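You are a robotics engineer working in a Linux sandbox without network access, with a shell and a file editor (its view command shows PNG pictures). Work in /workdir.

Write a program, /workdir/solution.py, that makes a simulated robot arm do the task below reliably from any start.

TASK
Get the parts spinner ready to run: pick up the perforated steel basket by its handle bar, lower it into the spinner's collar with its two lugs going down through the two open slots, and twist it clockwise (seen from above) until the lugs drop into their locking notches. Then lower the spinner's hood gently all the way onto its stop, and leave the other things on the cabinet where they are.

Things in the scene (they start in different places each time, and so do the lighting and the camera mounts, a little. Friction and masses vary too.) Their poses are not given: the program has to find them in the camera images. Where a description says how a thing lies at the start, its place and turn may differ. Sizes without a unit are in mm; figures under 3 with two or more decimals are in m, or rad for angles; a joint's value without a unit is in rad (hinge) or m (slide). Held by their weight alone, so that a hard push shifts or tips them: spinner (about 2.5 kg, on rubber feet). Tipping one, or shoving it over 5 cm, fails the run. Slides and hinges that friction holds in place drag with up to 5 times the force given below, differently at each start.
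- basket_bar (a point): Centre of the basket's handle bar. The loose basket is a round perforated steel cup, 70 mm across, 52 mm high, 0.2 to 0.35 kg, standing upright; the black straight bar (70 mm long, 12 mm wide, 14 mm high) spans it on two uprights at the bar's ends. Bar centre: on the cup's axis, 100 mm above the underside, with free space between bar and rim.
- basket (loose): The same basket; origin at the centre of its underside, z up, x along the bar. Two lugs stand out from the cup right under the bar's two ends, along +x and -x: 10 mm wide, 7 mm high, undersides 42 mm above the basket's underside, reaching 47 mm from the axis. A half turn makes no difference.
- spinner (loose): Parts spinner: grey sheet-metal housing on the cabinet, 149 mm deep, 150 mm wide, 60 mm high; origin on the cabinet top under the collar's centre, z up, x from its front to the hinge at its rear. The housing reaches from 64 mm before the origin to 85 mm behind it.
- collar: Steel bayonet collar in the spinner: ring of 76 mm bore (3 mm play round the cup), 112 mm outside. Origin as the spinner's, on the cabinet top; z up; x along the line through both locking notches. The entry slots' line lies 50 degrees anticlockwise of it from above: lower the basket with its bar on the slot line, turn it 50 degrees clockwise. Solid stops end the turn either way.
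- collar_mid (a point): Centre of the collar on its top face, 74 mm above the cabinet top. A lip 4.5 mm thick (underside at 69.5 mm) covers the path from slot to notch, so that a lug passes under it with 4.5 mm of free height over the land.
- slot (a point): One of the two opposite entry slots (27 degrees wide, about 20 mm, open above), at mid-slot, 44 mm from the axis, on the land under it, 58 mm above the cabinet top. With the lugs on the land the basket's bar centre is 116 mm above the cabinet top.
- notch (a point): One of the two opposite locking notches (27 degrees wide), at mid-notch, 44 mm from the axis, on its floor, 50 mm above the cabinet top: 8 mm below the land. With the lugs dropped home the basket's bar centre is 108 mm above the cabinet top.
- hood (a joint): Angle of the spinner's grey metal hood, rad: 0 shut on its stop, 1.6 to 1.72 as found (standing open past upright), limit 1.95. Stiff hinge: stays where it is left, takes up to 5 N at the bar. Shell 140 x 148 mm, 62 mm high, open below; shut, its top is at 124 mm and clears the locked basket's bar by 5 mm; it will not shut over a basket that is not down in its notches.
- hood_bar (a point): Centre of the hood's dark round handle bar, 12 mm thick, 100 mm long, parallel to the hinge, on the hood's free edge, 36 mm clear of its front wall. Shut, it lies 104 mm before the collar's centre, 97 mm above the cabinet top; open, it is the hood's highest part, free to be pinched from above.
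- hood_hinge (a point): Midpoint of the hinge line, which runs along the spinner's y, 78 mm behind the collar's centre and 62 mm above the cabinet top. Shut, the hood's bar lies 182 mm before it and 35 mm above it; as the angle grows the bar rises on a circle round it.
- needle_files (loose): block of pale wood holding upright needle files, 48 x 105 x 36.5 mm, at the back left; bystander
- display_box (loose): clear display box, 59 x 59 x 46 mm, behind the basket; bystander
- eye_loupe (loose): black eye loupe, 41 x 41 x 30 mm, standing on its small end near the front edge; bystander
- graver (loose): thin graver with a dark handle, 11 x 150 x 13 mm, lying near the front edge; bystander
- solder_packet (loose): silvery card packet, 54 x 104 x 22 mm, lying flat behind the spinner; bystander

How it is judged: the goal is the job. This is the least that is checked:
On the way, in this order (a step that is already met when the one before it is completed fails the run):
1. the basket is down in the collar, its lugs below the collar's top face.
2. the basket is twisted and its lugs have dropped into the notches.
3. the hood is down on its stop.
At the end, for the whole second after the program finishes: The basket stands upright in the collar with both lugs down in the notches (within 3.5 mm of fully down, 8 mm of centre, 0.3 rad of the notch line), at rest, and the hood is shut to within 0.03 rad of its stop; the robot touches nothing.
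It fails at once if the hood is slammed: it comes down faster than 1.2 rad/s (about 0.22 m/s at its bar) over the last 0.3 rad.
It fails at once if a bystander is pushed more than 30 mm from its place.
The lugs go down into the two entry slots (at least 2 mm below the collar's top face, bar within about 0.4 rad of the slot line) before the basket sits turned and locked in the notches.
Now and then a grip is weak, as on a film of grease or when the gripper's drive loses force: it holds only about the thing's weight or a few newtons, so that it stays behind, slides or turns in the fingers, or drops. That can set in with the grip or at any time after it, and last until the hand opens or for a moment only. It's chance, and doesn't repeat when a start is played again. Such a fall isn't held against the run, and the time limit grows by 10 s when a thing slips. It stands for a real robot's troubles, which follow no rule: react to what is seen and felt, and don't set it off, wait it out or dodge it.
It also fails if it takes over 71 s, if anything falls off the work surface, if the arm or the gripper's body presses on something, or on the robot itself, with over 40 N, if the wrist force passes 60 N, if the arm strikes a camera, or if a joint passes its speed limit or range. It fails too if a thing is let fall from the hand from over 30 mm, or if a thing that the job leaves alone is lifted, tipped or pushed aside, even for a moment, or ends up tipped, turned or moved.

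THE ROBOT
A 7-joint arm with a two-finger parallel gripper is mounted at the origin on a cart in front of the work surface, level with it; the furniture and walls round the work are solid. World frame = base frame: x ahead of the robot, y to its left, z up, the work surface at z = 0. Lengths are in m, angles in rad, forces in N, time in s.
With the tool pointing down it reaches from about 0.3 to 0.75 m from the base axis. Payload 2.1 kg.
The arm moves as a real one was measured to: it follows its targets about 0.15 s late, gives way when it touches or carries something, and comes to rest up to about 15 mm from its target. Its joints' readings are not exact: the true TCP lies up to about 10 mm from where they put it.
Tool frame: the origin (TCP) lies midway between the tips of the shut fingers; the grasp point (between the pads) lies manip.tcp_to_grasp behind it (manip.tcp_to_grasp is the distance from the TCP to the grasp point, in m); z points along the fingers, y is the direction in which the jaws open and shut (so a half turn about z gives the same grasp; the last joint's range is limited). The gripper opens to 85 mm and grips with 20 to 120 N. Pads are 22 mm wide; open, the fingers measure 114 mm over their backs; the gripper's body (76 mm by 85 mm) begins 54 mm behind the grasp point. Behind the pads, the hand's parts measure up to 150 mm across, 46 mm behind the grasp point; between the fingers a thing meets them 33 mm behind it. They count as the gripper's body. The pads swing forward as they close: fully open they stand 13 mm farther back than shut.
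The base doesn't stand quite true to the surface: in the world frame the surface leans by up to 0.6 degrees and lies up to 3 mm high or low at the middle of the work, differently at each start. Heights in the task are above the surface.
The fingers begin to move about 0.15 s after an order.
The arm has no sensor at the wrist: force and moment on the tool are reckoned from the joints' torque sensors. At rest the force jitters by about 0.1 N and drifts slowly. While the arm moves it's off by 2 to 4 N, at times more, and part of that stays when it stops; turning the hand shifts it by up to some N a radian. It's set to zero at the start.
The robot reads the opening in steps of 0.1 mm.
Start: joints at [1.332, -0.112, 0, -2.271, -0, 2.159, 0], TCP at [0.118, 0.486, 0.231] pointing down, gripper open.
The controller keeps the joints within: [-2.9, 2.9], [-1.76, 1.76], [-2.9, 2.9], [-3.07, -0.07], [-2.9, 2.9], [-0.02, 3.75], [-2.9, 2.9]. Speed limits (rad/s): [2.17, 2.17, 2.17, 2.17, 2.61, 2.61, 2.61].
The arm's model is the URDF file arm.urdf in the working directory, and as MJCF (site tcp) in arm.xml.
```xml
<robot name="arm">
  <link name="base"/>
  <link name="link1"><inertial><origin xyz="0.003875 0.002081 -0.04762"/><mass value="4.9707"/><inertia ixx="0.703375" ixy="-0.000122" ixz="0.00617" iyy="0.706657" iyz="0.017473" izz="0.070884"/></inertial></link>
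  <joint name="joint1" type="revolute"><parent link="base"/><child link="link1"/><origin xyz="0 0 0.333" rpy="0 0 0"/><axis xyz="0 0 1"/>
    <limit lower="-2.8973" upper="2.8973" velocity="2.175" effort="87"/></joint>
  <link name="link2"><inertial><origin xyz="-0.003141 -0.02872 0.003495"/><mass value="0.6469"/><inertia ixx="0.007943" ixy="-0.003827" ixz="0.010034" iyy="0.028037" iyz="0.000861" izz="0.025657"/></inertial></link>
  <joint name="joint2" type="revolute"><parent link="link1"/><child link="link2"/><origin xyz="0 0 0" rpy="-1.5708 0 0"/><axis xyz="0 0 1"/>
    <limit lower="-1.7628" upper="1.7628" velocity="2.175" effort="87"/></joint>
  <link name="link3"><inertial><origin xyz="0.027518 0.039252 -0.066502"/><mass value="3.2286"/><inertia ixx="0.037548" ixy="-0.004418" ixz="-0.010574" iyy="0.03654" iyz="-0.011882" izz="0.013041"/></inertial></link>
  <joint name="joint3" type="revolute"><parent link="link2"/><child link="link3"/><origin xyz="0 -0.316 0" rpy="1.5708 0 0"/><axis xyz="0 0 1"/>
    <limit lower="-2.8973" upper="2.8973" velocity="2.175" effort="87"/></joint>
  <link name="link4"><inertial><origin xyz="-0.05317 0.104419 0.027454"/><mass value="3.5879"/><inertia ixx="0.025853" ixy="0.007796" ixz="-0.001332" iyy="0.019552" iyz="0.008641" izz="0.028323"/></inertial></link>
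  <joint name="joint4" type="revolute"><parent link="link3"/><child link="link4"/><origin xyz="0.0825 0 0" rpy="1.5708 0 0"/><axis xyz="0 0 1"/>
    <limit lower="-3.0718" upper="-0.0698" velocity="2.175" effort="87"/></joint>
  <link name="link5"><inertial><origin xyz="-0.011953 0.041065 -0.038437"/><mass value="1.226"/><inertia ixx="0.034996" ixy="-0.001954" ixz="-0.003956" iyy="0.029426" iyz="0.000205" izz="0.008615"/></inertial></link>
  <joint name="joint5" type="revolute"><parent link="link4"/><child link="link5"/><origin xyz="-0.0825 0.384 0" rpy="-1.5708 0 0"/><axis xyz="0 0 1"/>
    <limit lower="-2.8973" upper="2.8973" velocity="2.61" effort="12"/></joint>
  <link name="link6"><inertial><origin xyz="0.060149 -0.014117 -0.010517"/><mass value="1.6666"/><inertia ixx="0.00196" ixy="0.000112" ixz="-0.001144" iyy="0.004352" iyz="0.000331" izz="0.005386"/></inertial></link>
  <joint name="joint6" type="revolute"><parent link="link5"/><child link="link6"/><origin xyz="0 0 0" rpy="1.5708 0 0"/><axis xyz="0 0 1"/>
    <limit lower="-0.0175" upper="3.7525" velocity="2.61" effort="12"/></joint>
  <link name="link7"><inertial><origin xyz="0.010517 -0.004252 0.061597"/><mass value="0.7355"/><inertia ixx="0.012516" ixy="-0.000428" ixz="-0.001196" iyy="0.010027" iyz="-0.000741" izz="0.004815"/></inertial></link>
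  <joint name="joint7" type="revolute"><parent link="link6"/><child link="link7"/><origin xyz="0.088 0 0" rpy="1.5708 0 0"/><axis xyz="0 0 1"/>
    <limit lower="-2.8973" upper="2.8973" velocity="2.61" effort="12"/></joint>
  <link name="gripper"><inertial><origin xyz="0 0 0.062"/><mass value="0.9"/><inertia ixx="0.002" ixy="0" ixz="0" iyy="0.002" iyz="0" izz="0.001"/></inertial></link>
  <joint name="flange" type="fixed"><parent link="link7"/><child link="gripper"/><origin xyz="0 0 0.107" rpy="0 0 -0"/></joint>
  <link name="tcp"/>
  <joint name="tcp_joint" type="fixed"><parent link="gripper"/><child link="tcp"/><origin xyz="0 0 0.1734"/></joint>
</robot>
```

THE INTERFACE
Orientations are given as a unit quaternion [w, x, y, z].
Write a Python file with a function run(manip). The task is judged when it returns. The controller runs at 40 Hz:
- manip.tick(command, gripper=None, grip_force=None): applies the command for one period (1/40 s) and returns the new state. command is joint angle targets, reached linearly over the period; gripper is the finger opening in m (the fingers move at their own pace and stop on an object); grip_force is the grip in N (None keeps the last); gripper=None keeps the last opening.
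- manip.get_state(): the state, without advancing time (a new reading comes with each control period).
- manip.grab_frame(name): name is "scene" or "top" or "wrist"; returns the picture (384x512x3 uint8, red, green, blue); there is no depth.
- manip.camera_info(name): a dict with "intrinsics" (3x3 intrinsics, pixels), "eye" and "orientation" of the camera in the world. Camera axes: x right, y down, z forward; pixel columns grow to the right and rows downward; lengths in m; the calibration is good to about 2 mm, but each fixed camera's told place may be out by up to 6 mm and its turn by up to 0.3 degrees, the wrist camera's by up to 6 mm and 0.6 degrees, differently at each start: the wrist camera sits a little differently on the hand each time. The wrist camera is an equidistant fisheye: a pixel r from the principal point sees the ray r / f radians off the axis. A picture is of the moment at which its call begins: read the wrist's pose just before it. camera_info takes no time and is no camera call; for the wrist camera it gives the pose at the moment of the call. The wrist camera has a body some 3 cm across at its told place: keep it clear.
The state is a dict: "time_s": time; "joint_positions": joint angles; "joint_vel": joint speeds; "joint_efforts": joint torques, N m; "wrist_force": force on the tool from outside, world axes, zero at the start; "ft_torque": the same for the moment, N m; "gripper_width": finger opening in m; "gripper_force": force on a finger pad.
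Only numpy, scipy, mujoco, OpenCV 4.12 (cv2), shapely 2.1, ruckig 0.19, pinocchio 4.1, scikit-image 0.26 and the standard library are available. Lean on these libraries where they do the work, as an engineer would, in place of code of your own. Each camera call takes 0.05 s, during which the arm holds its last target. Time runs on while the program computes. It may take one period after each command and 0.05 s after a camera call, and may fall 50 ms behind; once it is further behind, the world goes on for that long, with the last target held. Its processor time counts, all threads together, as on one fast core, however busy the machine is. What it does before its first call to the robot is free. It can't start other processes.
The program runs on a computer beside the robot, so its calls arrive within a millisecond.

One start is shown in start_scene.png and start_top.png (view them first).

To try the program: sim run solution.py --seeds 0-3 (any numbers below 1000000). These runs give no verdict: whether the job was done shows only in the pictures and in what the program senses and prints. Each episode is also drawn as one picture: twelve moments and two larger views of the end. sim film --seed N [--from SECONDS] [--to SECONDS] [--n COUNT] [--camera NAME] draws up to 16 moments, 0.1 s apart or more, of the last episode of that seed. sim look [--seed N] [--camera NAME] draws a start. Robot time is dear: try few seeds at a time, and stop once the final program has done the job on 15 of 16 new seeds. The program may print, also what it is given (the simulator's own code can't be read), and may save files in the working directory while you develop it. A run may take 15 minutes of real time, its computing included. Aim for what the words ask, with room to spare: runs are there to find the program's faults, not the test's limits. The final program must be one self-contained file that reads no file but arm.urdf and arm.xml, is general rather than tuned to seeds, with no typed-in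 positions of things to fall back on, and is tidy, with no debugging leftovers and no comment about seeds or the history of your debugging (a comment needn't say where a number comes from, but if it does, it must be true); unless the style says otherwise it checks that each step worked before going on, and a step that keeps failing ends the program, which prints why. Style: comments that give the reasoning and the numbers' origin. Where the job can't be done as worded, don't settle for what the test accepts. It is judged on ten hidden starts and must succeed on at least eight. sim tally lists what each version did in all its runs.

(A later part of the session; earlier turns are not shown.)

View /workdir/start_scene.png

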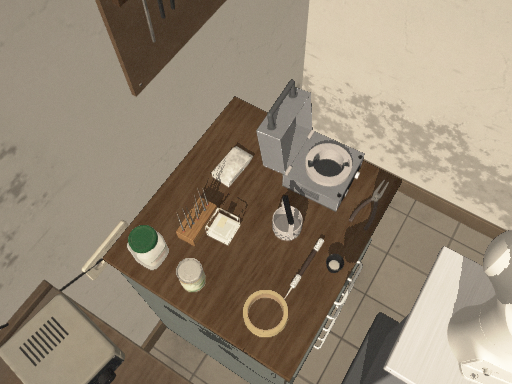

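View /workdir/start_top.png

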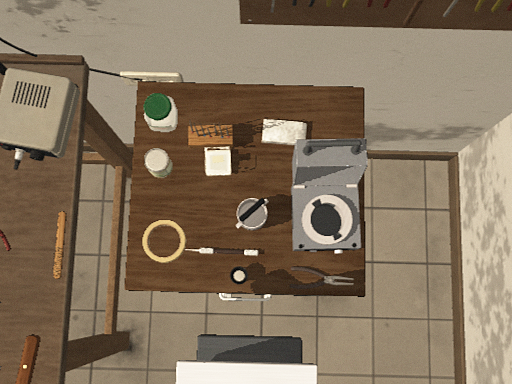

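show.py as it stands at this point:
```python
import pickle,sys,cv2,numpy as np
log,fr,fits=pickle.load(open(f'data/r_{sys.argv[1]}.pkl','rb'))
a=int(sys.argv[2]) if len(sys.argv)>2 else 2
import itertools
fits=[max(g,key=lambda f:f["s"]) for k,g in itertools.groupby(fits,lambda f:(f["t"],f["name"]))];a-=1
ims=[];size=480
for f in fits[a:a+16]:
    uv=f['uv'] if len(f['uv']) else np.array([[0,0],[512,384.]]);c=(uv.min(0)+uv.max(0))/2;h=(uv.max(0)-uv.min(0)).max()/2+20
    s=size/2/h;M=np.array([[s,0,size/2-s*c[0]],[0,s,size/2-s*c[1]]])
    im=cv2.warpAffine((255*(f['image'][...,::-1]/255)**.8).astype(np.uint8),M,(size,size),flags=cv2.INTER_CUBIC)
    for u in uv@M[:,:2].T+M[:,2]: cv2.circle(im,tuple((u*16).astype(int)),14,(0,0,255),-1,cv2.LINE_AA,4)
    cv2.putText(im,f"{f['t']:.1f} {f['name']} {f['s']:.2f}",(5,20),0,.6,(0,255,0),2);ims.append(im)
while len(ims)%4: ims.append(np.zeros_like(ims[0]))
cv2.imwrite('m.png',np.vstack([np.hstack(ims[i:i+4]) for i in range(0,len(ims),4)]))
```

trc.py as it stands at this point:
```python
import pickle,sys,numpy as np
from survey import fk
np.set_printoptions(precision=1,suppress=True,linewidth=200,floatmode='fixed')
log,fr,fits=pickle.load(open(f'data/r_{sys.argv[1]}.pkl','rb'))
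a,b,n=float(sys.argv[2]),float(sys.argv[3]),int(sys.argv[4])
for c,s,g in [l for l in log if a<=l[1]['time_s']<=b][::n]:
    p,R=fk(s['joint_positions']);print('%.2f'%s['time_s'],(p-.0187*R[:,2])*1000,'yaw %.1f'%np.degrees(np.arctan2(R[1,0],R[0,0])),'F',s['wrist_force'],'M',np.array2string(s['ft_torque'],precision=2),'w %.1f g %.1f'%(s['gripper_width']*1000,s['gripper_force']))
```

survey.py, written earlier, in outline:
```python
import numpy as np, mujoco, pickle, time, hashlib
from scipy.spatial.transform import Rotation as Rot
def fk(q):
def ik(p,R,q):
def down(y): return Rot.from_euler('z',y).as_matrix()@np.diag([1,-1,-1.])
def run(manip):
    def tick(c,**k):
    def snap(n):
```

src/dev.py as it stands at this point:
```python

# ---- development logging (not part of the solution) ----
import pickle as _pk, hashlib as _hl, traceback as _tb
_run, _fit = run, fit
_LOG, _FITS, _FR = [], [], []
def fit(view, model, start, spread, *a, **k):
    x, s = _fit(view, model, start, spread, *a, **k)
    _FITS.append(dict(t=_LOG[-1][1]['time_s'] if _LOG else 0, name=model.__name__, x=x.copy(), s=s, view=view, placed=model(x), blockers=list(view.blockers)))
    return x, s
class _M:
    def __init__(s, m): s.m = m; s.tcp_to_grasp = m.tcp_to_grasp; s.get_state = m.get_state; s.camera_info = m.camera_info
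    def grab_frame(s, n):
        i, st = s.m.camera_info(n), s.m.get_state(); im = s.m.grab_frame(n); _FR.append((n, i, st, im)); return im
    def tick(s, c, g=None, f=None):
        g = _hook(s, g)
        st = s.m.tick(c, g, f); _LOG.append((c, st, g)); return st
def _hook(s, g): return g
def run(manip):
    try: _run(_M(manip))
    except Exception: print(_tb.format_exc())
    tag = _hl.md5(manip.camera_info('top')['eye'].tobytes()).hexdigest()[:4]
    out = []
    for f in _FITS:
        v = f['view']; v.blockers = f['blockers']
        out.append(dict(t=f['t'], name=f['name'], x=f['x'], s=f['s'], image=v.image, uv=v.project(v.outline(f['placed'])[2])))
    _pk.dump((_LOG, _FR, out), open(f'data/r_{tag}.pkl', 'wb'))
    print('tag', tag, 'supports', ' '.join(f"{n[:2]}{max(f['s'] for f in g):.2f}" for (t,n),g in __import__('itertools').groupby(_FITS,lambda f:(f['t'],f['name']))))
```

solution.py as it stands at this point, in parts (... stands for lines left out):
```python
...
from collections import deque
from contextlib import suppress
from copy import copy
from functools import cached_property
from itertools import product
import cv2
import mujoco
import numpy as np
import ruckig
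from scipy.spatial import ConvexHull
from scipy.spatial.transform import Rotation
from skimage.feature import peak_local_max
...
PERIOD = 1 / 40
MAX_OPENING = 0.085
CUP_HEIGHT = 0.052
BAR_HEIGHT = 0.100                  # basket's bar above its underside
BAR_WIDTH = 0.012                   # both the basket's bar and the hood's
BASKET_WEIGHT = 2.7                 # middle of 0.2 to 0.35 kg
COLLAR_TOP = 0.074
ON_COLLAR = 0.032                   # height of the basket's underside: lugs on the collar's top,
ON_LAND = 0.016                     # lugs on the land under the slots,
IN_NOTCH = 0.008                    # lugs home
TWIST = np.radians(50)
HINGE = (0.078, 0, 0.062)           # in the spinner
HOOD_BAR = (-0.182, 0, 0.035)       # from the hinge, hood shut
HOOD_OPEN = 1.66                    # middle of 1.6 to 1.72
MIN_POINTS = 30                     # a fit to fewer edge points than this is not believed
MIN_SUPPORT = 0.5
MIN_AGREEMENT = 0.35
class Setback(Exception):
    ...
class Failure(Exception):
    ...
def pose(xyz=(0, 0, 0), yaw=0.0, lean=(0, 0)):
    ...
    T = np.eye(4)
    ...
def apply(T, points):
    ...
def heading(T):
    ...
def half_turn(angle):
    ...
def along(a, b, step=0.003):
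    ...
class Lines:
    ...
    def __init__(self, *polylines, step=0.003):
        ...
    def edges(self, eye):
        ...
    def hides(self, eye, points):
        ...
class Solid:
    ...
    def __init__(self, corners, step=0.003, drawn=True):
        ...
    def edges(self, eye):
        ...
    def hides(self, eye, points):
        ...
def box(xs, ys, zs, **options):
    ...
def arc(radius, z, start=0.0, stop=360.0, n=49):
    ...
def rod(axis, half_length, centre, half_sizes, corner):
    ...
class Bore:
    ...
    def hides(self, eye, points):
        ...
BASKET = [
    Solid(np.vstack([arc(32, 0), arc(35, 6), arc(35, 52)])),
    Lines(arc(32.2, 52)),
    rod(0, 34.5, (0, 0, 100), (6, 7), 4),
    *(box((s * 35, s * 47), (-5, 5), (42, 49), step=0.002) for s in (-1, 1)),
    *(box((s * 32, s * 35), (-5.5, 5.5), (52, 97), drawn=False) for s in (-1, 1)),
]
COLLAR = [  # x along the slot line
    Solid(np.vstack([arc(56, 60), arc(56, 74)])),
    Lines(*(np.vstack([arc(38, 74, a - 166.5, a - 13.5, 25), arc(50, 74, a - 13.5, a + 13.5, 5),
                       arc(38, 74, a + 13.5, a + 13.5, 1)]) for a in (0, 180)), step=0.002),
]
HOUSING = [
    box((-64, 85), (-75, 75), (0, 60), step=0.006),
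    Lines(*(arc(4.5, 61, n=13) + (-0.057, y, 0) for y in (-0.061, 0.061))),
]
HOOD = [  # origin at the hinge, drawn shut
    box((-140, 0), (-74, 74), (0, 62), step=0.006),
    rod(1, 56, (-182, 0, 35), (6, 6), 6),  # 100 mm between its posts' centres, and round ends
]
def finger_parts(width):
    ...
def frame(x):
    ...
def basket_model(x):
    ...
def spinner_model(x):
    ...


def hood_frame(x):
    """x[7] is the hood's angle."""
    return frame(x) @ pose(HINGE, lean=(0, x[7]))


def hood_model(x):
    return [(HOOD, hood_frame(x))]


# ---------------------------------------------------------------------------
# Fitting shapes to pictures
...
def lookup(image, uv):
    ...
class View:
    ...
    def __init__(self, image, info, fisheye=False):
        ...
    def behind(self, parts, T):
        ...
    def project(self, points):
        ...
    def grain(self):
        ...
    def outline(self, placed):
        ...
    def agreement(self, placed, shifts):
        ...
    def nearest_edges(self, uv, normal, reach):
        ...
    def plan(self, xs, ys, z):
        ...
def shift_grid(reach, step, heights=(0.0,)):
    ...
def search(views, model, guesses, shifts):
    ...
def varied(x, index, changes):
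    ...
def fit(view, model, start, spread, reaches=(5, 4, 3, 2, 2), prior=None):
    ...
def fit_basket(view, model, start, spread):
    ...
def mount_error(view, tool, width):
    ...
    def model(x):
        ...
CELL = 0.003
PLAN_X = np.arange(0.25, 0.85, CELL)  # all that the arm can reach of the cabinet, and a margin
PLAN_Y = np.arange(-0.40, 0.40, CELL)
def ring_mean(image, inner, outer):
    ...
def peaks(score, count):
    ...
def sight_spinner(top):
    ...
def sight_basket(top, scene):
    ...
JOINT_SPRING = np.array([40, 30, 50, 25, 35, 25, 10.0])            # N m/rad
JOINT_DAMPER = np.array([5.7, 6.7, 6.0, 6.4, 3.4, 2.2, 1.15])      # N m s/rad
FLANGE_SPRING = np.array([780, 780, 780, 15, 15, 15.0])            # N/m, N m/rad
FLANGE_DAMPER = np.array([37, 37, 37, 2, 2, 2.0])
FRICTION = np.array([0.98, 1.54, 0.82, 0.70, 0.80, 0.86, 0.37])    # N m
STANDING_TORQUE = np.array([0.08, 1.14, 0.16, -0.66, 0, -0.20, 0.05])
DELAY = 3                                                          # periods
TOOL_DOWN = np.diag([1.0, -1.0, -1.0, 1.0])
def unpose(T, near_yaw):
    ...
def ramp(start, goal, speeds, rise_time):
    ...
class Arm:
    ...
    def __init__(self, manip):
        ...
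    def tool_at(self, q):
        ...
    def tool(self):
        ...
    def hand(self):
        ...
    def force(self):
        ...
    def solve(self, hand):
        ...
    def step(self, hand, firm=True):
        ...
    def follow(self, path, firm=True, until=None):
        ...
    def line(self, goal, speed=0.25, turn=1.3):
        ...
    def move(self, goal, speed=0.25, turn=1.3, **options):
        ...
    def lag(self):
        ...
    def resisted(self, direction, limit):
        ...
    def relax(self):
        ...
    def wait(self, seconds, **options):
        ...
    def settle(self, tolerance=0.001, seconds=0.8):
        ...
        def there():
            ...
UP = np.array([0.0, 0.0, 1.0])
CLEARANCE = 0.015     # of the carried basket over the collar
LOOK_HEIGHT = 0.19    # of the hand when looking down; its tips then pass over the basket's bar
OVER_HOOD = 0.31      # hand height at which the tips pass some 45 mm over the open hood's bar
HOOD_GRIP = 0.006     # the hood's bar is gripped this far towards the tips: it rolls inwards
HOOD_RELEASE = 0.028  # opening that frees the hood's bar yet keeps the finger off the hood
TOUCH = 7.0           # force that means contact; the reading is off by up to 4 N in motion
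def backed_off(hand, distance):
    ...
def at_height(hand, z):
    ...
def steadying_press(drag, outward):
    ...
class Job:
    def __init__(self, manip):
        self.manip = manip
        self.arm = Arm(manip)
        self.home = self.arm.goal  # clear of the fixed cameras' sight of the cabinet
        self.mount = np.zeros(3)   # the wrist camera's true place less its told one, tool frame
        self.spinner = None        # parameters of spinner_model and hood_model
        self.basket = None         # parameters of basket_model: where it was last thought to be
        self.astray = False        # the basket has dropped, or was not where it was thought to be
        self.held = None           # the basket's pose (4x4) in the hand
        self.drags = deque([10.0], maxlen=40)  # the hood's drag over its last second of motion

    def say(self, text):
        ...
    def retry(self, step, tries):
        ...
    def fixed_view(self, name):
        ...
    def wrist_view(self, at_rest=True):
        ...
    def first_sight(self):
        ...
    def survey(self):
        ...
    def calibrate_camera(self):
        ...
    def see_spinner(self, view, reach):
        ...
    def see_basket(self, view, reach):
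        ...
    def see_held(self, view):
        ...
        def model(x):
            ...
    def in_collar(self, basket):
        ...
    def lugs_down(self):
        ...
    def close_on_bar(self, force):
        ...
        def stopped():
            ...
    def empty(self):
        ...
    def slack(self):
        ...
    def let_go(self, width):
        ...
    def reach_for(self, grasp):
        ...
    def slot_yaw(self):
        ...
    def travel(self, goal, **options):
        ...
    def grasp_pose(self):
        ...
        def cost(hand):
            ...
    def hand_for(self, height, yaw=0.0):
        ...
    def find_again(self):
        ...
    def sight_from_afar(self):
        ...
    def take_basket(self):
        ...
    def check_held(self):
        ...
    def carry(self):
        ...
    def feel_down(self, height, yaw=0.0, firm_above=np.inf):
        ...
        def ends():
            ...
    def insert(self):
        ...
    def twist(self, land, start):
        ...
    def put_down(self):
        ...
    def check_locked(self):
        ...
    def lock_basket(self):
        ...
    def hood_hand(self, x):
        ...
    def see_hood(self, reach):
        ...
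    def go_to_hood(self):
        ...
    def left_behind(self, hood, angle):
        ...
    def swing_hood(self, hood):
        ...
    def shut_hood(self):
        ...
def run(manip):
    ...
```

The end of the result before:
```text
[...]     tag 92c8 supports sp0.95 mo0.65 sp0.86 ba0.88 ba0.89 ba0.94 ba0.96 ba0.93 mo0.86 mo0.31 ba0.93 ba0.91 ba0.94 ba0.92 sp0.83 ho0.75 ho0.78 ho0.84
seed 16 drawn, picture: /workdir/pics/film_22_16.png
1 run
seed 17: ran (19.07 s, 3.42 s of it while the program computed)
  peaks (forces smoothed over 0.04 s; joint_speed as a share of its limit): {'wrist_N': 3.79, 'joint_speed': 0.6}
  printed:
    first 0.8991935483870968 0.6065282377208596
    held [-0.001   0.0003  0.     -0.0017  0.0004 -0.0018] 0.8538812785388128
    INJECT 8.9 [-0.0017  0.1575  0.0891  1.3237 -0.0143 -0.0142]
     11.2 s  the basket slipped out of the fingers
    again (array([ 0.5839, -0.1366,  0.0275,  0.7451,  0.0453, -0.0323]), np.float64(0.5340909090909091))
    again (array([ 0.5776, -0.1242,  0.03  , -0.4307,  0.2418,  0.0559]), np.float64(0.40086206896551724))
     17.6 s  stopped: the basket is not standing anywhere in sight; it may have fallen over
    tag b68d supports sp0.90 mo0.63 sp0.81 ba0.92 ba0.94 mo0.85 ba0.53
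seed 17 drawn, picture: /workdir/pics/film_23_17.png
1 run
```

```bash
cd /workdir; python show.py b68d 7; python trc.py 92c8 5.8 8 2; python trc.py 92c8 37.5 40 3;python trc.py b68d 8.5 10.4 4
```

View /workdir/pics/film_23_17.png

```text
5.82 [498.4  86.4 103.4] yaw -41.1 F [-3.2  2.3  0.5] M [ 0.61  0.84 -0.40] w 40.0 g 0.0
5.87 [498.4  86.5 103.4] yaw -41.1 F [-2.8  2.9  0.1] M [ 0.71  0.77 -0.45] w 40.0 g 0.0
5.92 [498.4  86.5 103.4] yaw -41.1 F [-3.0  3.0  0.1] M [ 0.73  0.77 -0.46] w 40.0 g 0.0
5.97 [498.4  86.5 103.4] yaw -41.1 F [-2.9  2.9  0.4] M [ 0.72  0.78 -0.46] w 40.0 g 0.0
6.02 [498.4  86.5 103.4] yaw -41.1 F [-2.9  2.9  0.1] M [ 0.73  0.73 -0.47] w 37.5 g 0.0
6.07 [498.4  86.5 103.4] yaw -41.1 F [-2.7  3.0  0.1] M [ 0.74  0.75 -0.48] w 30.5 g 0.0
6.12 [498.4  86.5 103.4] yaw -41.1 F [-2.9  3.1  0.3] M [ 0.76  0.76 -0.49] w 23.0 g 0.0
6.17 [498.4  86.5 103.4] yaw -41.1 F [-2.8  3.0  0.2] M [ 0.75  0.75 -0.49] w 15.5 g 0.0
6.22 [498.6  86.6 103.7] yaw -41.1 F [-1.9  2.9 -1.4] M [ 0.74  0.46 -0.41] w 11.0 g 58.9
6.27 [498.4  86.5 103.6] yaw -41.1 F [-3.3  2.7  0.2] M [ 0.62  0.84 -0.42] w 11.0 g 59.4
6.32 [498.4  86.5 103.6] yaw -41.1 F [-3.2  2.6 -1.1] M [ 0.66  0.82 -0.42] w 11.0 g 59.0
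6.37 [498.4  86.5 103.6] yaw -41.1 F [-2.9  2.5 -0.4] M [ 0.60  0.82 -0.39] w 11.0 g 59.2
6.42 [498.4  86.5 103.6] yaw -41.1 F [-3.2  2.6 -1.0] M [ 0.60  0.84 -0.42] w 11.0 g 59.2
6.47 [498.5  86.6 103.7] yaw -41.1 F [-3.3  2.6 -2.1] M [ 0.66  0.88 -0.42] w 11.5 g 28.0
6.52 [498.7  86.6 104.4] yaw -41.1 F [-2.5  2.5 -1.7] M [ 0.58  0.78 -0.38] w 11.6 g 16.7
6.57 [499.0  86.6 105.5] yaw -41.1 F [-2.3  4.0  1.3] M [ 0.94  0.46 -0.61] w 11.8 g 15.5
6.62 [499.3  86.7 105.7] yaw -41.1 F [-3.8  3.5 -1.7] M [ 0.83  0.83 -0.58] w 11.8 g 14.9
6.67 [499.2  86.7 105.6] yaw -41.1 F [-3.5  4.0  0.2] M [ 0.92  0.81 -0.57] w 11.8 g 15.1
6.72 [499.3  86.7 105.4] yaw -41.1 F [-3.4  3.2  0.9] M [ 0.69  0.76 -0.52] w 11.8 g 15.3
6.77 [499.3  86.7 104.8] yaw -41.1 F [-3.3  2.6  1.2] M [ 0.59  0.83 -0.45] w 11.8 g 15.6
6.82 [499.3  86.7 103.7] yaw -41.1 F [-3.8  2.9  1.9] M [ 0.64  1.02 -0.47] w 11.8 g 15.6
6.87 [499.3  86.7 102.3] yaw -41.1 F [-4.0  2.8  1.8] M [ 0.64  1.08 -0.46] w 11.8 g 15.4
6.92 [499.3  86.7 101.0] yaw -41.1 F [-3.2  2.7  3.0] M [ 0.62  1.08 -0.42] w 11.8 g 15.3
6.97 [499.4  86.7 100.1] yaw -41.1 F [-2.9  2.9  3.3] M [ 0.63  1.12 -0.45] w 11.8 g 15.3
7.02 [499.3  86.7  99.7] yaw -41.1 F [-2.5  2.5  3.0] M [ 0.56  0.97 -0.41] w 11.8 g 15.3
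7.07 [499.3  86.7  99.7] yaw -41.0 F [-2.6  2.6  2.4] M [ 0.58  1.00 -0.41] w 11.8 g 15.2
7.12 [499.2  86.7  99.6] yaw -41.0 F [-1.7  2.5  2.6] M [ 0.57  0.75 -0.37] w 11.8 g 15.3
7.17 [499.2  86.7  99.6] yaw -41.0 F [-1.8  2.4  2.8] M [ 0.56  0.77 -0.37] w 11.8 g 15.3
7.22 [499.2  86.7  99.6] yaw -41.0 F [-2.0  2.4  2.1] M [ 0.52  0.76 -0.35] w 11.8 g 15.2
7.27 [499.2  86.7  99.6] yaw -41.0 F [-2.1  2.3  1.7] M [ 0.51  0.81 -0.36] w 11.8 g 15.1
7.32 [499.2  86.7  99.6] yaw -41.0 F [-2.0  2.4  1.5] M [ 0.52  0.75 -0.36] w 11.8 g 15.1
7.37 [499.2  86.7  99.6] yaw -41.0 F [-1.9  2.2  1.4] M [ 0.51  0.77 -0.37] w 11.8 g 15.1
7.42 [499.2  86.7  99.6] yaw -41.0 F [-2.0  2.2  1.5] M [ 0.54  0.78 -0.38] w 11.8 g 15.1
7.47 [499.2  86.7  99.6] yaw -41.0 F [-2.0  2.4  1.7] M [ 0.55  0.80 -0.38] w 11.8 g 15.1
7.52 [499.2  86.7  99.6] yaw -41.0 F [-1.9  2.4  1.5] M [ 0.53  0.79 -0.38] w 11.8 g 15.1
7.57 [499.2  86.7  99.6] yaw -41.0 F [-2.4  2.3  1.3] M [ 0.55  0.85 -0.36] w 14.2 g 0.0
7.62 [499.2  86.7  99.6] yaw -41.1 F [-2.2  2.1  1.5] M [ 0.55  0.82 -0.35] w 21.4 g 0.0
7.67 [499.2  86.7  99.6] yaw -41.0 F [-2.2  2.4  1.4] M [ 0.56  0.85 -0.36] w 28.8 g 0.0
7.72 [499.2  86.7  99.6] yaw -41.0 F [-2.2  2.3  1.5] M [ 0.56  0.83 -0.36] w 36.3 g 0.0
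7.77 [499.2  86.7  99.6] yaw -41.1 F [-2.3  2.3  1.6] M [ 0.56  0.83 -0.36] w 43.8 g 0.0
7.82 [499.2  86.7  99.6] yaw -41.0 F [-2.2  2.2  1.4] M [ 0.54  0.79 -0.34] w 49.6 g 0.0
7.87 [499.2  86.7  99.6] yaw -41.0 F [-2.2  2.1  1.5] M [ 0.52  0.79 -0.32] w 50.0 g 0.0
7.92 [499.2  86.7  99.7] yaw -41.1 F [-1.9  2.0  1.3] M [ 0.54  0.74 -0.33] w 50.0 g 0.0
7.97 [499.4  86.8 100.1] yaw -41.1 F [-2.5  2.3  0.6] M [ 0.56  0.83 -0.36] w 50.0 g 0.0
37.51 [554.2 -80.9 241.1] yaw -82.9 F [4.7 6.9 4.7] M [ 1.78 -1.45  0.37] w 10.8 g 29.8
37.58 [550.5 -81.4 239.4] yaw -82.9 F [4.5 7.8 5.9] M [ 2.11 -1.34  0.28] w 10.8 g 29.6
37.71 [544.6 -82.2 236.0] yaw -82.9 F [ 1.8  6.4 10.6] M [ 1.72 -0.98  0.36] w 10.8 g 30.2
37.78 [541.0 -82.6 234.2] yaw -82.9 F [3.0 6.6 6.5] M [ 1.80 -1.05  0.41] w 10.8 g 29.8
37.91 [535.3 -83.4 230.7] yaw -82.9 F [1.0 7.5 6.8] M [ 2.07 -0.54  0.55] w 10.8 g 29.9
37.98 [531.9 -83.8 228.5] yaw -82.9 F [4.2 7.9 4.8] M [ 2.18 -1.22  0.41] w 10.8 g 29.7
38.11 [526.4 -84.5 224.9] yaw -82.9 F [2.9 8.3 5.4] M [ 2.27 -0.91  0.56] w 10.8 g 29.6
38.18 [522.9 -85.0 222.5] yaw -82.9 F [1.7 9.3 6.5] M [ 2.61 -0.54  0.50] w 10.8 g 29.5
38.31 [517.5 -85.7 218.0] yaw -82.9 F [2.6 8.3 5.5] M [ 2.32 -0.60  0.58] w 10.6 g 29.8
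38.38 [514.3 -86.1 215.1] yaw -82.9 F [3.3 9.6 4.9] M [ 2.63 -0.88  0.42] w 10.6 g 29.9
38.51 [509.4 -86.7 210.7] yaw -83.0 F [-1.2  8.9 12.5] M [ 2.44 -0.26  0.39] w 10.8 g 30.6
38.58 [506.2 -87.1 207.9] yaw -82.9 F [ 1.6 11.3  5.2] M [ 2.92 -0.68  0.39] w 10.6 g 29.9
38.71 [501.4 -87.8 202.5] yaw -83.0 F [-2.5  9.4  8.7] M [2.44 0.18 0.52] w 10.6 g 30.5
38.78 [498.1 -88.2 198.8] yaw -83.0 F [-2.5 11.1  8.4] M [2.91 0.20 0.49] w 10.6 g 30.6
38.91 [493.8 -88.7 193.5] yaw -83.0 F [-0.5  9.9  8.4] M [ 2.69 -0.09  0.47] w 10.6 g 30.6
38.98 [491.7 -88.9 190.9] yaw -83.0 F [ 0.9  7.8 -1.0] M [ 2.25 -0.04  0.29] w 10.6 g 30.2
39.06 [491.7 -88.9 190.9] yaw -83.0 F [-0.3  4.3  0.5] M [ 1.26  0.76 -0.10] w 13.1 g 0.0
39.13 [491.6 -89.6 190.9] yaw -83.1 F [-1.1  3.5 -0.4] M [ 1.19  1.00 -0.09] w 24.0 g 0.0
39.21 [492.8 -90.0 192.2] yaw -83.1 F [-2.0  4.5 -0.7] M [ 1.31  1.18 -0.03] w 28.0 g 0.0
39.28 [495.3 -90.3 194.8] yaw -83.2 F [-2.5  5.0 -1.0] M [ 1.41  1.32 -0.01] w 28.0 g 0.0
39.36 [497.6 -90.3 197.1] yaw -83.2 F [-1.9  4.7 -1.3] M [ 1.25  1.15 -0.00] w 28.0 g 0.0
39.43 [498.1 -90.1 197.7] yaw -83.2 F [-2.5  3.8 -2.3] M [ 1.10  1.35 -0.08] w 28.0 g 0.4
39.51 [498.1 -90.1 197.7] yaw -83.2 F [-2.4  3.9 -2.2] M [ 1.08  1.33 -0.08] w 28.0 g 0.5
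39.58 [497.3 -89.6 197.3] yaw -83.1 F [-1.7  4.1 -1.5] M [ 1.20  1.17 -0.03] w 28.0 g 0.0
39.66 [496.3 -88.6 198.6] yaw -83.0 F [-0.8  4.2 -0.9] M [ 1.27  1.02 -0.06] w 28.0 g 0.0
39.73 [494.4 -87.8 203.0] yaw -82.9 F [-1.0  4.1 -2.4] M [ 1.17  1.01 -0.05] w 28.0 g 0.0
39.81 [491.7 -87.2 211.1] yaw -82.9 F [-0.7  4.3 -2.3] M [ 1.19  0.86 -0.11] w 28.0 g 0.0
39.88 [488.4 -86.6 221.0] yaw -82.9 F [ 0.2  3.7 -2.0] M [ 1.04  0.57 -0.18] w 28.0 g 0.0
39.96 [484.7 -86.0 230.7] yaw -82.9 F [-0.4  4.6 -0.5] M [ 1.30  0.76 -0.15] w 28.0 g 0.0
8.50 [493.4  11.2 190.0] yaw -89.0 F [ 1.2 -2.5 -0.9] M [0.71 0.69 0.41] w 11.0 g 59.6
8.60 [493.4  11.2 189.3] yaw -88.7 F [ 0.1 -2.4 -0.8] M [0.73 0.55 0.42] w 11.0 g 59.6
8.70 [495.4   9.5 189.8] yaw -86.6 F [ 1.5 -1.0 -2.1] M [0.58 0.59 0.22] w 11.0 g 59.5
8.80 [499.6   4.1 190.7] yaw -82.3 F [ 1.1 -0.6 -1.7] M [0.47 0.49 0.18] w 11.0 g 59.5
8.90 [505.1  -5.0 191.4] yaw -75.8 F [-0.2 -1.2 -1.5] M [0.44 0.26 0.28] w 11.0 g 59.5
9.00 [511.1 -16.0 191.6] yaw -68.2 F [ 3.0 -1.3 -1.6] M [0.25 0.76 0.24] w 11.0 g 59.5
9.10 [517.1 -26.4 191.7] yaw -60.7 F [ 1.5 -1.8  0.5] M [0.30 0.59 0.32] w 16.9 g 0.0
9.20 [523.3 -36.0 193.0] yaw -53.2 F [0.7 1.2 1.2] M [-0.23  0.43 -0.19] w 20.0 g 0.0
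9.30 [528.8 -45.2 193.9] yaw -45.8 F [ 0.9 -1.2  1.8] M [0.19 0.53 0.28] w 20.0 g 0.0
9.40 [533.8 -54.5 193.6] yaw -38.4 F [ 2.0 -0.9  0.8] M [0.16 0.58 0.34] w 20.0 g 0.0
9.50 [539.0 -64.1 192.8] yaw -31.1 F [0.2 0.9 0.3] M [-0.17  0.25 -0.06] w 14.1 g 0.0
9.60 [544.8 -73.9 192.0] yaw -23.7 F [ 1.8 -1.2  1.9] M [-0.02  0.72  0.40] w 0.6 g 0.0
9.70 [549.2 -81.3 191.4] yaw -19.4 F [ 4.7 -3.2  0.1] M [0.38 0.21 0.66] w 0.0 g 0.0
9.80 [547.3 -79.9 189.4] yaw -20.6 F [ 3.0 -1.1  0.5] M [-0.02  0.76  0.51] w 0.0 g 0.0
9.90 [545.5 -76.3 187.8] yaw -22.6 F [ 1.1 -2.4  1.6] M [0.23 0.53 0.44] w 0.0 g 0.0
10.00 [544.2 -73.0 187.9] yaw -24.7 F [ 2.3 -1.5  2.7] M [0.03 0.90 0.53] w 0.0 g 0.0
10.10 [543.5 -71.6 188.6] yaw -26.0 F [ 2.5 -1.7  1.6] M [0.25 0.83 0.60] w 0.0 g 0.0
10.20 [543.5 -71.6 188.9] yaw -26.1 F [ 2.2 -1.5  1.0] M [0.25 0.71 0.54] w 0.0 g 0.0
10.30 [543.5 -71.6 188.9] yaw -26.1 F [ 2.3 -1.6  1.8] M [0.09 0.75 0.50] w 2.5 g 0.0
10.40 [543.5 -71.6 188.9] yaw -26.1 F [ 2.2 -1.4  2.0] M [0.06 0.72 0.44] w 17.0 g 0.0
```

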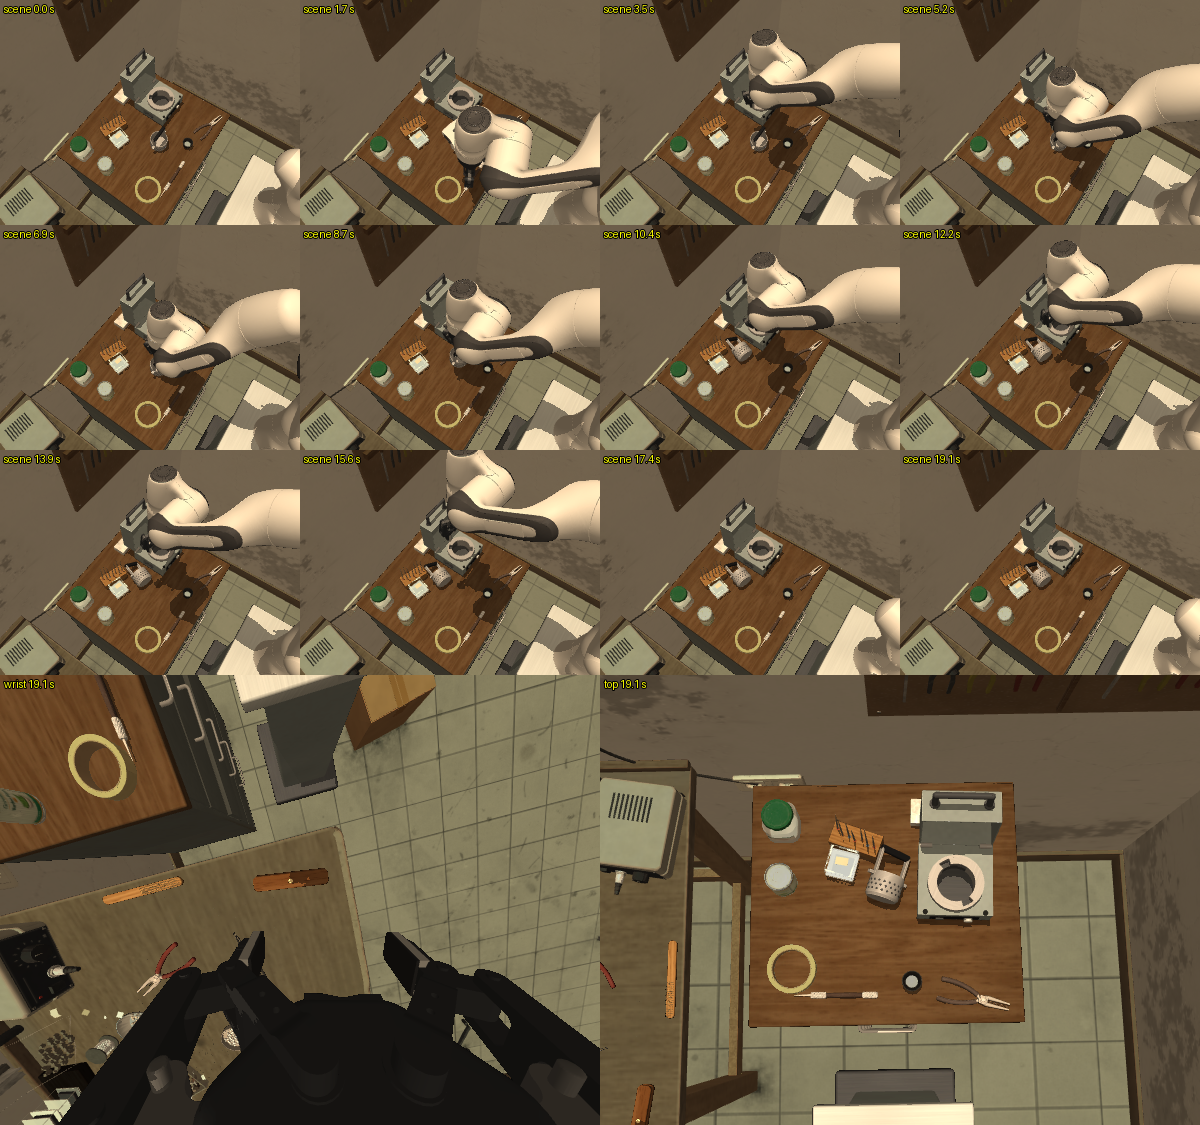

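```bash
cd /workdir; cat > tg.py <<'E'
import pickle,sys,time
exec(open('solution.py').read())
from survey import fk
np.set_printoptions(precision=2,suppress=True,linewidth=220,floatmode='fixed')
for tag in sys.argv[1:]:
    log,fr,fits=pickle.load(open(f'data/r_{tag}.pkl','rb'));err=-fits[2]['x'];H=[f for f in fits if f['name']=='hood_model'];hood=H[0]['x']
    for n,i,s,im in fr:
        if n!='wrist' or s['time_s']<H[0]['t']+2 or s['gripper_width']>.02: continue
        t=time.time()
        p,R=fk(s['joint_positions']);T=np.eye(4);T[:3,:3]=R;T[:3,3]=p;v=View(im,i,True);v.eye+=R@err;v.blockers=[(finger_parts(s['gripper_width'])[1],T)]
        hand=T@np.linalg.inv(TOOL_DOWN@pose((0,0,.0187)));sc=[];S=np.arange(-.004,.031,.003)
        for sl in S:
            bar=apply(hand,(sl-HOOD_GRIP)*UP);spoke=apply(np.linalg.inv(frame(hood)),bar)-HINGE
            x=np.r_[hood[:7],np.arctan2(spoke[2],-spoke[0])-np.arctan2(.035,.182)];x[:3]+=bar-apply(hood_frame(x),HOOD_BAR)
            sc.append(v.agreement(hood_model(x),np.array(list(product((-.003,-.0015,0,.0015,.003),(-.001,0,.001),(0,))))@hand[:3,:3].T).max())
        print('%.1f a %.2f s %4.0f'%(s['time_s'],x[7],S[np.argmax(sc)]*1000),np.array(sc),'%.0f ms'%((time.time()-t)*1000))
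E
OMP_NUM_THREADS=1 python tg.py 92c8 aa97
```

```text
36.6 a 1.18 s   -4 [0.48 0.43 0.43 0.42 0.36 0.29 0.26 0.25 0.23 0.22 0.19 0.17] 30 ms
36.8 a 1.12 s   -1 [0.46 0.46 0.44 0.42 0.39 0.32 0.28 0.27 0.24 0.21 0.20 0.17] 20 ms
37.0 a 1.08 s   -4 [0.46 0.44 0.43 0.41 0.38 0.31 0.29 0.26 0.23 0.21 0.21 0.19] 21 ms
37.2 a 1.03 s   -4 [0.46 0.45 0.41 0.42 0.38 0.31 0.27 0.26 0.24 0.22 0.20 0.17] 20 ms
37.4 a 0.98 s   -1 [0.46 0.47 0.43 0.41 0.36 0.31 0.26 0.25 0.24 0.21 0.18 0.15] 21 ms
37.6 a 0.93 s   -1 [0.42 0.45 0.41 0.42 0.38 0.29 0.24 0.23 0.21 0.21 0.20 0.18] 20 ms
37.8 a 0.88 s   -1 [0.45 0.45 0.43 0.42 0.40 0.31 0.27 0.25 0.22 0.22 0.22 0.19] 21 ms
38.0 a 0.83 s   -4 [0.42 0.40 0.37 0.37 0.35 0.36 0.31 0.28 0.24 0.22 0.22 0.19] 20 ms
38.2 a 0.78 s   -4 [0.41 0.41 0.39 0.35 0.33 0.29 0.31 0.32 0.33 0.28 0.23 0.21] 21 ms
38.4 a 0.72 s   -1 [0.39 0.40 0.36 0.37 0.33 0.30 0.26 0.25 0.24 0.25 0.30 0.29] 21 ms
38.6 a 0.67 s   -4 [0.39 0.37 0.35 0.35 0.33 0.30 0.28 0.26 0.25 0.23 0.23 0.26] 21 ms
38.8 a 0.61 s   -1 [0.37 0.39 0.36 0.35 0.34 0.33 0.33 0.31 0.30 0.28 0.27 0.23] 23 ms
43.0 a 0.58 s   -4 [0.44 0.43 0.42 0.39 0.38 0.37 0.35 0.33 0.33 0.32 0.30 0.28] 21 ms
43.2 a 0.58 s   -4 [0.44 0.43 0.43 0.39 0.39 0.38 0.36 0.34 0.33 0.32 0.30 0.28] 21 ms
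43.4 a 0.58 s   -4 [0.45 0.43 0.43 0.39 0.39 0.38 0.35 0.34 0.33 0.31 0.31 0.27] 21 ms
43.6 a 0.56 s   -4 [0.45 0.44 0.41 0.39 0.39 0.38 0.36 0.35 0.34 0.32 0.30 0.27] 21 ms
43.8 a 0.55 s   -4 [0.45 0.43 0.41 0.39 0.39 0.38 0.36 0.35 0.34 0.33 0.30 0.27] 20 ms
44.0 a 0.53 s   -4 [0.45 0.43 0.40 0.39 0.39 0.38 0.36 0.35 0.34 0.32 0.31 0.28] 21 ms
44.2 a 0.50 s   -4 [0.44 0.41 0.41 0.38 0.37 0.36 0.35 0.34 0.33 0.31 0.29 0.27] 21 ms
44.4 a 0.44 s   -4 [0.44 0.43 0.41 0.39 0.37 0.36 0.36 0.35 0.33 0.31 0.31 0.29] 21 ms
44.6 a 0.39 s   -4 [0.45 0.45 0.43 0.41 0.37 0.37 0.35 0.34 0.33 0.33 0.32 0.30] 21 ms
44.8 a 0.33 s   -1 [0.45 0.47 0.45 0.43 0.40 0.38 0.36 0.34 0.34 0.32 0.32 0.31] 21 ms
45.0 a 0.29 s   -1 [0.44 0.47 0.44 0.42 0.41 0.41 0.40 0.37 0.37 0.35 0.33 0.31] 22 ms
45.2 a 0.26 s   -1 [0.44 0.46 0.44 0.41 0.39 0.39 0.38 0.39 0.37 0.34 0.36 0.32] 21 ms
45.4 a 0.24 s   -1 [0.44 0.46 0.45 0.43 0.40 0.39 0.38 0.36 0.36 0.34 0.33 0.34] 20 ms
45.6 a 0.21 s   -1 [0.41 0.45 0.42 0.41 0.40 0.38 0.37 0.35 0.35 0.33 0.30 0.30] 22 ms
45.8 a 0.19 s   -1 [0.43 0.45 0.45 0.43 0.42 0.39 0.37 0.34 0.32 0.31 0.29 0.30] 21 ms
46.0 a 0.17 s   -1 [0.42 0.46 0.45 0.41 0.40 0.40 0.38 0.37 0.36 0.32 0.30 0.28] 20 ms
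46.2 a 0.15 s   -1 [0.41 0.46 0.45 0.42 0.40 0.36 0.37 0.39 0.36 0.35 0.32 0.29] 20 ms
46.4 a 0.12 s    2 [0.45 0.48 0.50 0.46 0.43 0.41 0.40 0.37 0.35 0.32 0.30 0.30] 20 ms
46.6 a 0.12 s   -1 [0.45 0.48 0.48 0.48 0.45 0.42 0.41 0.41 0.38 0.34 0.32 0.27] 20 ms
25.2 a 1.18 s   -4 [0.52 0.48 0.42 0.38 0.35 0.31 0.30 0.27 0.25 0.19 0.20 0.18] 22 ms
25.4 a 1.11 s   -4 [0.52 0.50 0.42 0.37 0.33 0.29 0.28 0.27 0.26 0.27 0.23 0.19] 19 ms
25.6 a 1.07 s   -4 [0.48 0.46 0.40 0.34 0.31 0.27 0.27 0.28 0.24 0.23 0.22 0.19] 19 ms
25.8 a 1.02 s   -4 [0.50 0.47 0.40 0.34 0.28 0.26 0.26 0.26 0.24 0.21 0.22 0.19] 19 ms
26.0 a 0.97 s   -4 [0.52 0.48 0.43 0.36 0.32 0.28 0.28 0.27 0.24 0.22 0.23 0.19] 19 ms
26.2 a 0.92 s   -4 [0.49 0.47 0.41 0.35 0.29 0.30 0.27 0.28 0.24 0.22 0.22 0.19] 19 ms
26.4 a 0.87 s   -4 [0.43 0.37 0.35 0.33 0.31 0.36 0.29 0.28 0.25 0.22 0.24 0.21] 20 ms
26.6 a 0.82 s   -4 [0.41 0.39 0.34 0.27 0.22 0.21 0.23 0.25 0.26 0.22 0.25 0.20] 20 ms
26.8 a 0.77 s   -4 [0.45 0.38 0.35 0.29 0.25 0.23 0.20 0.17 0.16 0.16 0.21 0.20] 21 ms
27.0 a 0.71 s   -4 [0.47 0.42 0.38 0.34 0.29 0.26 0.24 0.21 0.20 0.17 0.17 0.17] 20 ms
27.2 a 0.66 s   -4 [0.46 0.40 0.36 0.33 0.28 0.25 0.26 0.24 0.23 0.21 0.19 0.17] 22 ms
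27.4 a 0.60 s   -4 [0.44 0.43 0.42 0.38 0.35 0.32 0.30 0.29 0.27 0.25 0.27 0.25] 20 ms
27.6 a 0.55 s   -4 [0.45 0.44 0.43 0.39 0.34 0.31 0.29 0.26 0.26 0.22 0.23 0.22] 20 ms
27.8 a 0.48 s   -4 [0.35 0.34 0.30 0.27 0.28 0.25 0.25 0.22 0.21 0.21 0.23 0.22] 22 ms
28.0 a 0.42 s   -1 [0.29 0.30 0.27 0.23 0.22 0.22 0.20 0.17 0.15 0.11 0.11 0.12] 20 ms
28.2 a 0.36 s   -1 [0.27 0.29 0.28 0.27 0.23 0.22 0.21 0.22 0.19 0.18 0.16 0.14] 20 ms
28.4 a 0.31 s    2 [0.22 0.27 0.31 0.31 0.29 0.25 0.24 0.24 0.23 0.22 0.20 0.17] 20 ms
28.6 a 0.28 s    5 [0.21 0.23 0.27 0.31 0.30 0.28 0.25 0.25 0.25 0.20 0.19 0.18] 21 ms
28.8 a 0.26 s    8 [0.18 0.19 0.21 0.27 0.30 0.29 0.25 0.23 0.23 0.22 0.23 0.18] 20 ms
29.0 a 0.24 s   11 [0.18 0.20 0.21 0.24 0.29 0.30 0.29 0.25 0.23 0.23 0.27 0.23] 20 ms
29.2 a 0.22 s   14 [0.18 0.18 0.19 0.21 0.22 0.28 0.30 0.28 0.23 0.23 0.25 0.24] 21 ms
29.4 a 0.20 s   14 [0.17 0.19 0.20 0.20 0.22 0.23 0.29 0.29 0.27 0.22 0.23 0.22] 20 ms
29.6 a 0.19 s   17 [0.16 0.16 0.17 0.18 0.20 0.21 0.25 0.30 0.28 0.26 0.22 0.21] 20 ms
33.6 a 0.26 s   -1 [0.45 0.47 0.45 0.39 0.38 0.36 0.34 0.34 0.33 0.31 0.32 0.30] 20 ms
33.8 a 0.26 s   -1 [0.45 0.47 0.45 0.39 0.38 0.36 0.34 0.34 0.33 0.31 0.32 0.30] 22 ms
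34.0 a 0.26 s   -1 [0.44 0.46 0.44 0.38 0.37 0.36 0.34 0.33 0.32 0.31 0.32 0.29] 20 ms
34.2 a 0.25 s   -1 [0.44 0.45 0.44 0.38 0.37 0.37 0.35 0.34 0.33 0.30 0.31 0.27] 20 ms
34.4 a 0.23 s   -1 [0.46 0.48 0.45 0.46 0.41 0.39 0.39 0.36 0.30 0.30 0.31 0.28] 20 ms
34.6 a 0.21 s   -1 [0.49 0.50 0.47 0.46 0.44 0.44 0.40 0.39 0.34 0.33 0.31 0.27] 20 ms
34.8 a 0.19 s   -1 [0.48 0.51 0.48 0.43 0.42 0.42 0.43 0.41 0.38 0.37 0.35 0.33] 20 ms
35.0 a 0.17 s   -1 [0.49 0.51 0.49 0.43 0.40 0.39 0.38 0.38 0.38 0.37 0.40 0.35] 20 ms
35.2 a 0.15 s   -1 [0.49 0.51 0.50 0.44 0.41 0.41 0.38 0.36 0.34 0.31 0.32 0.33] 20 ms
35.4 a 0.13 s    2 [0.52 0.54 0.54 0.51 0.47 0.43 0.43 0.41 0.40 0.37 0.35 0.33] 20 ms
```

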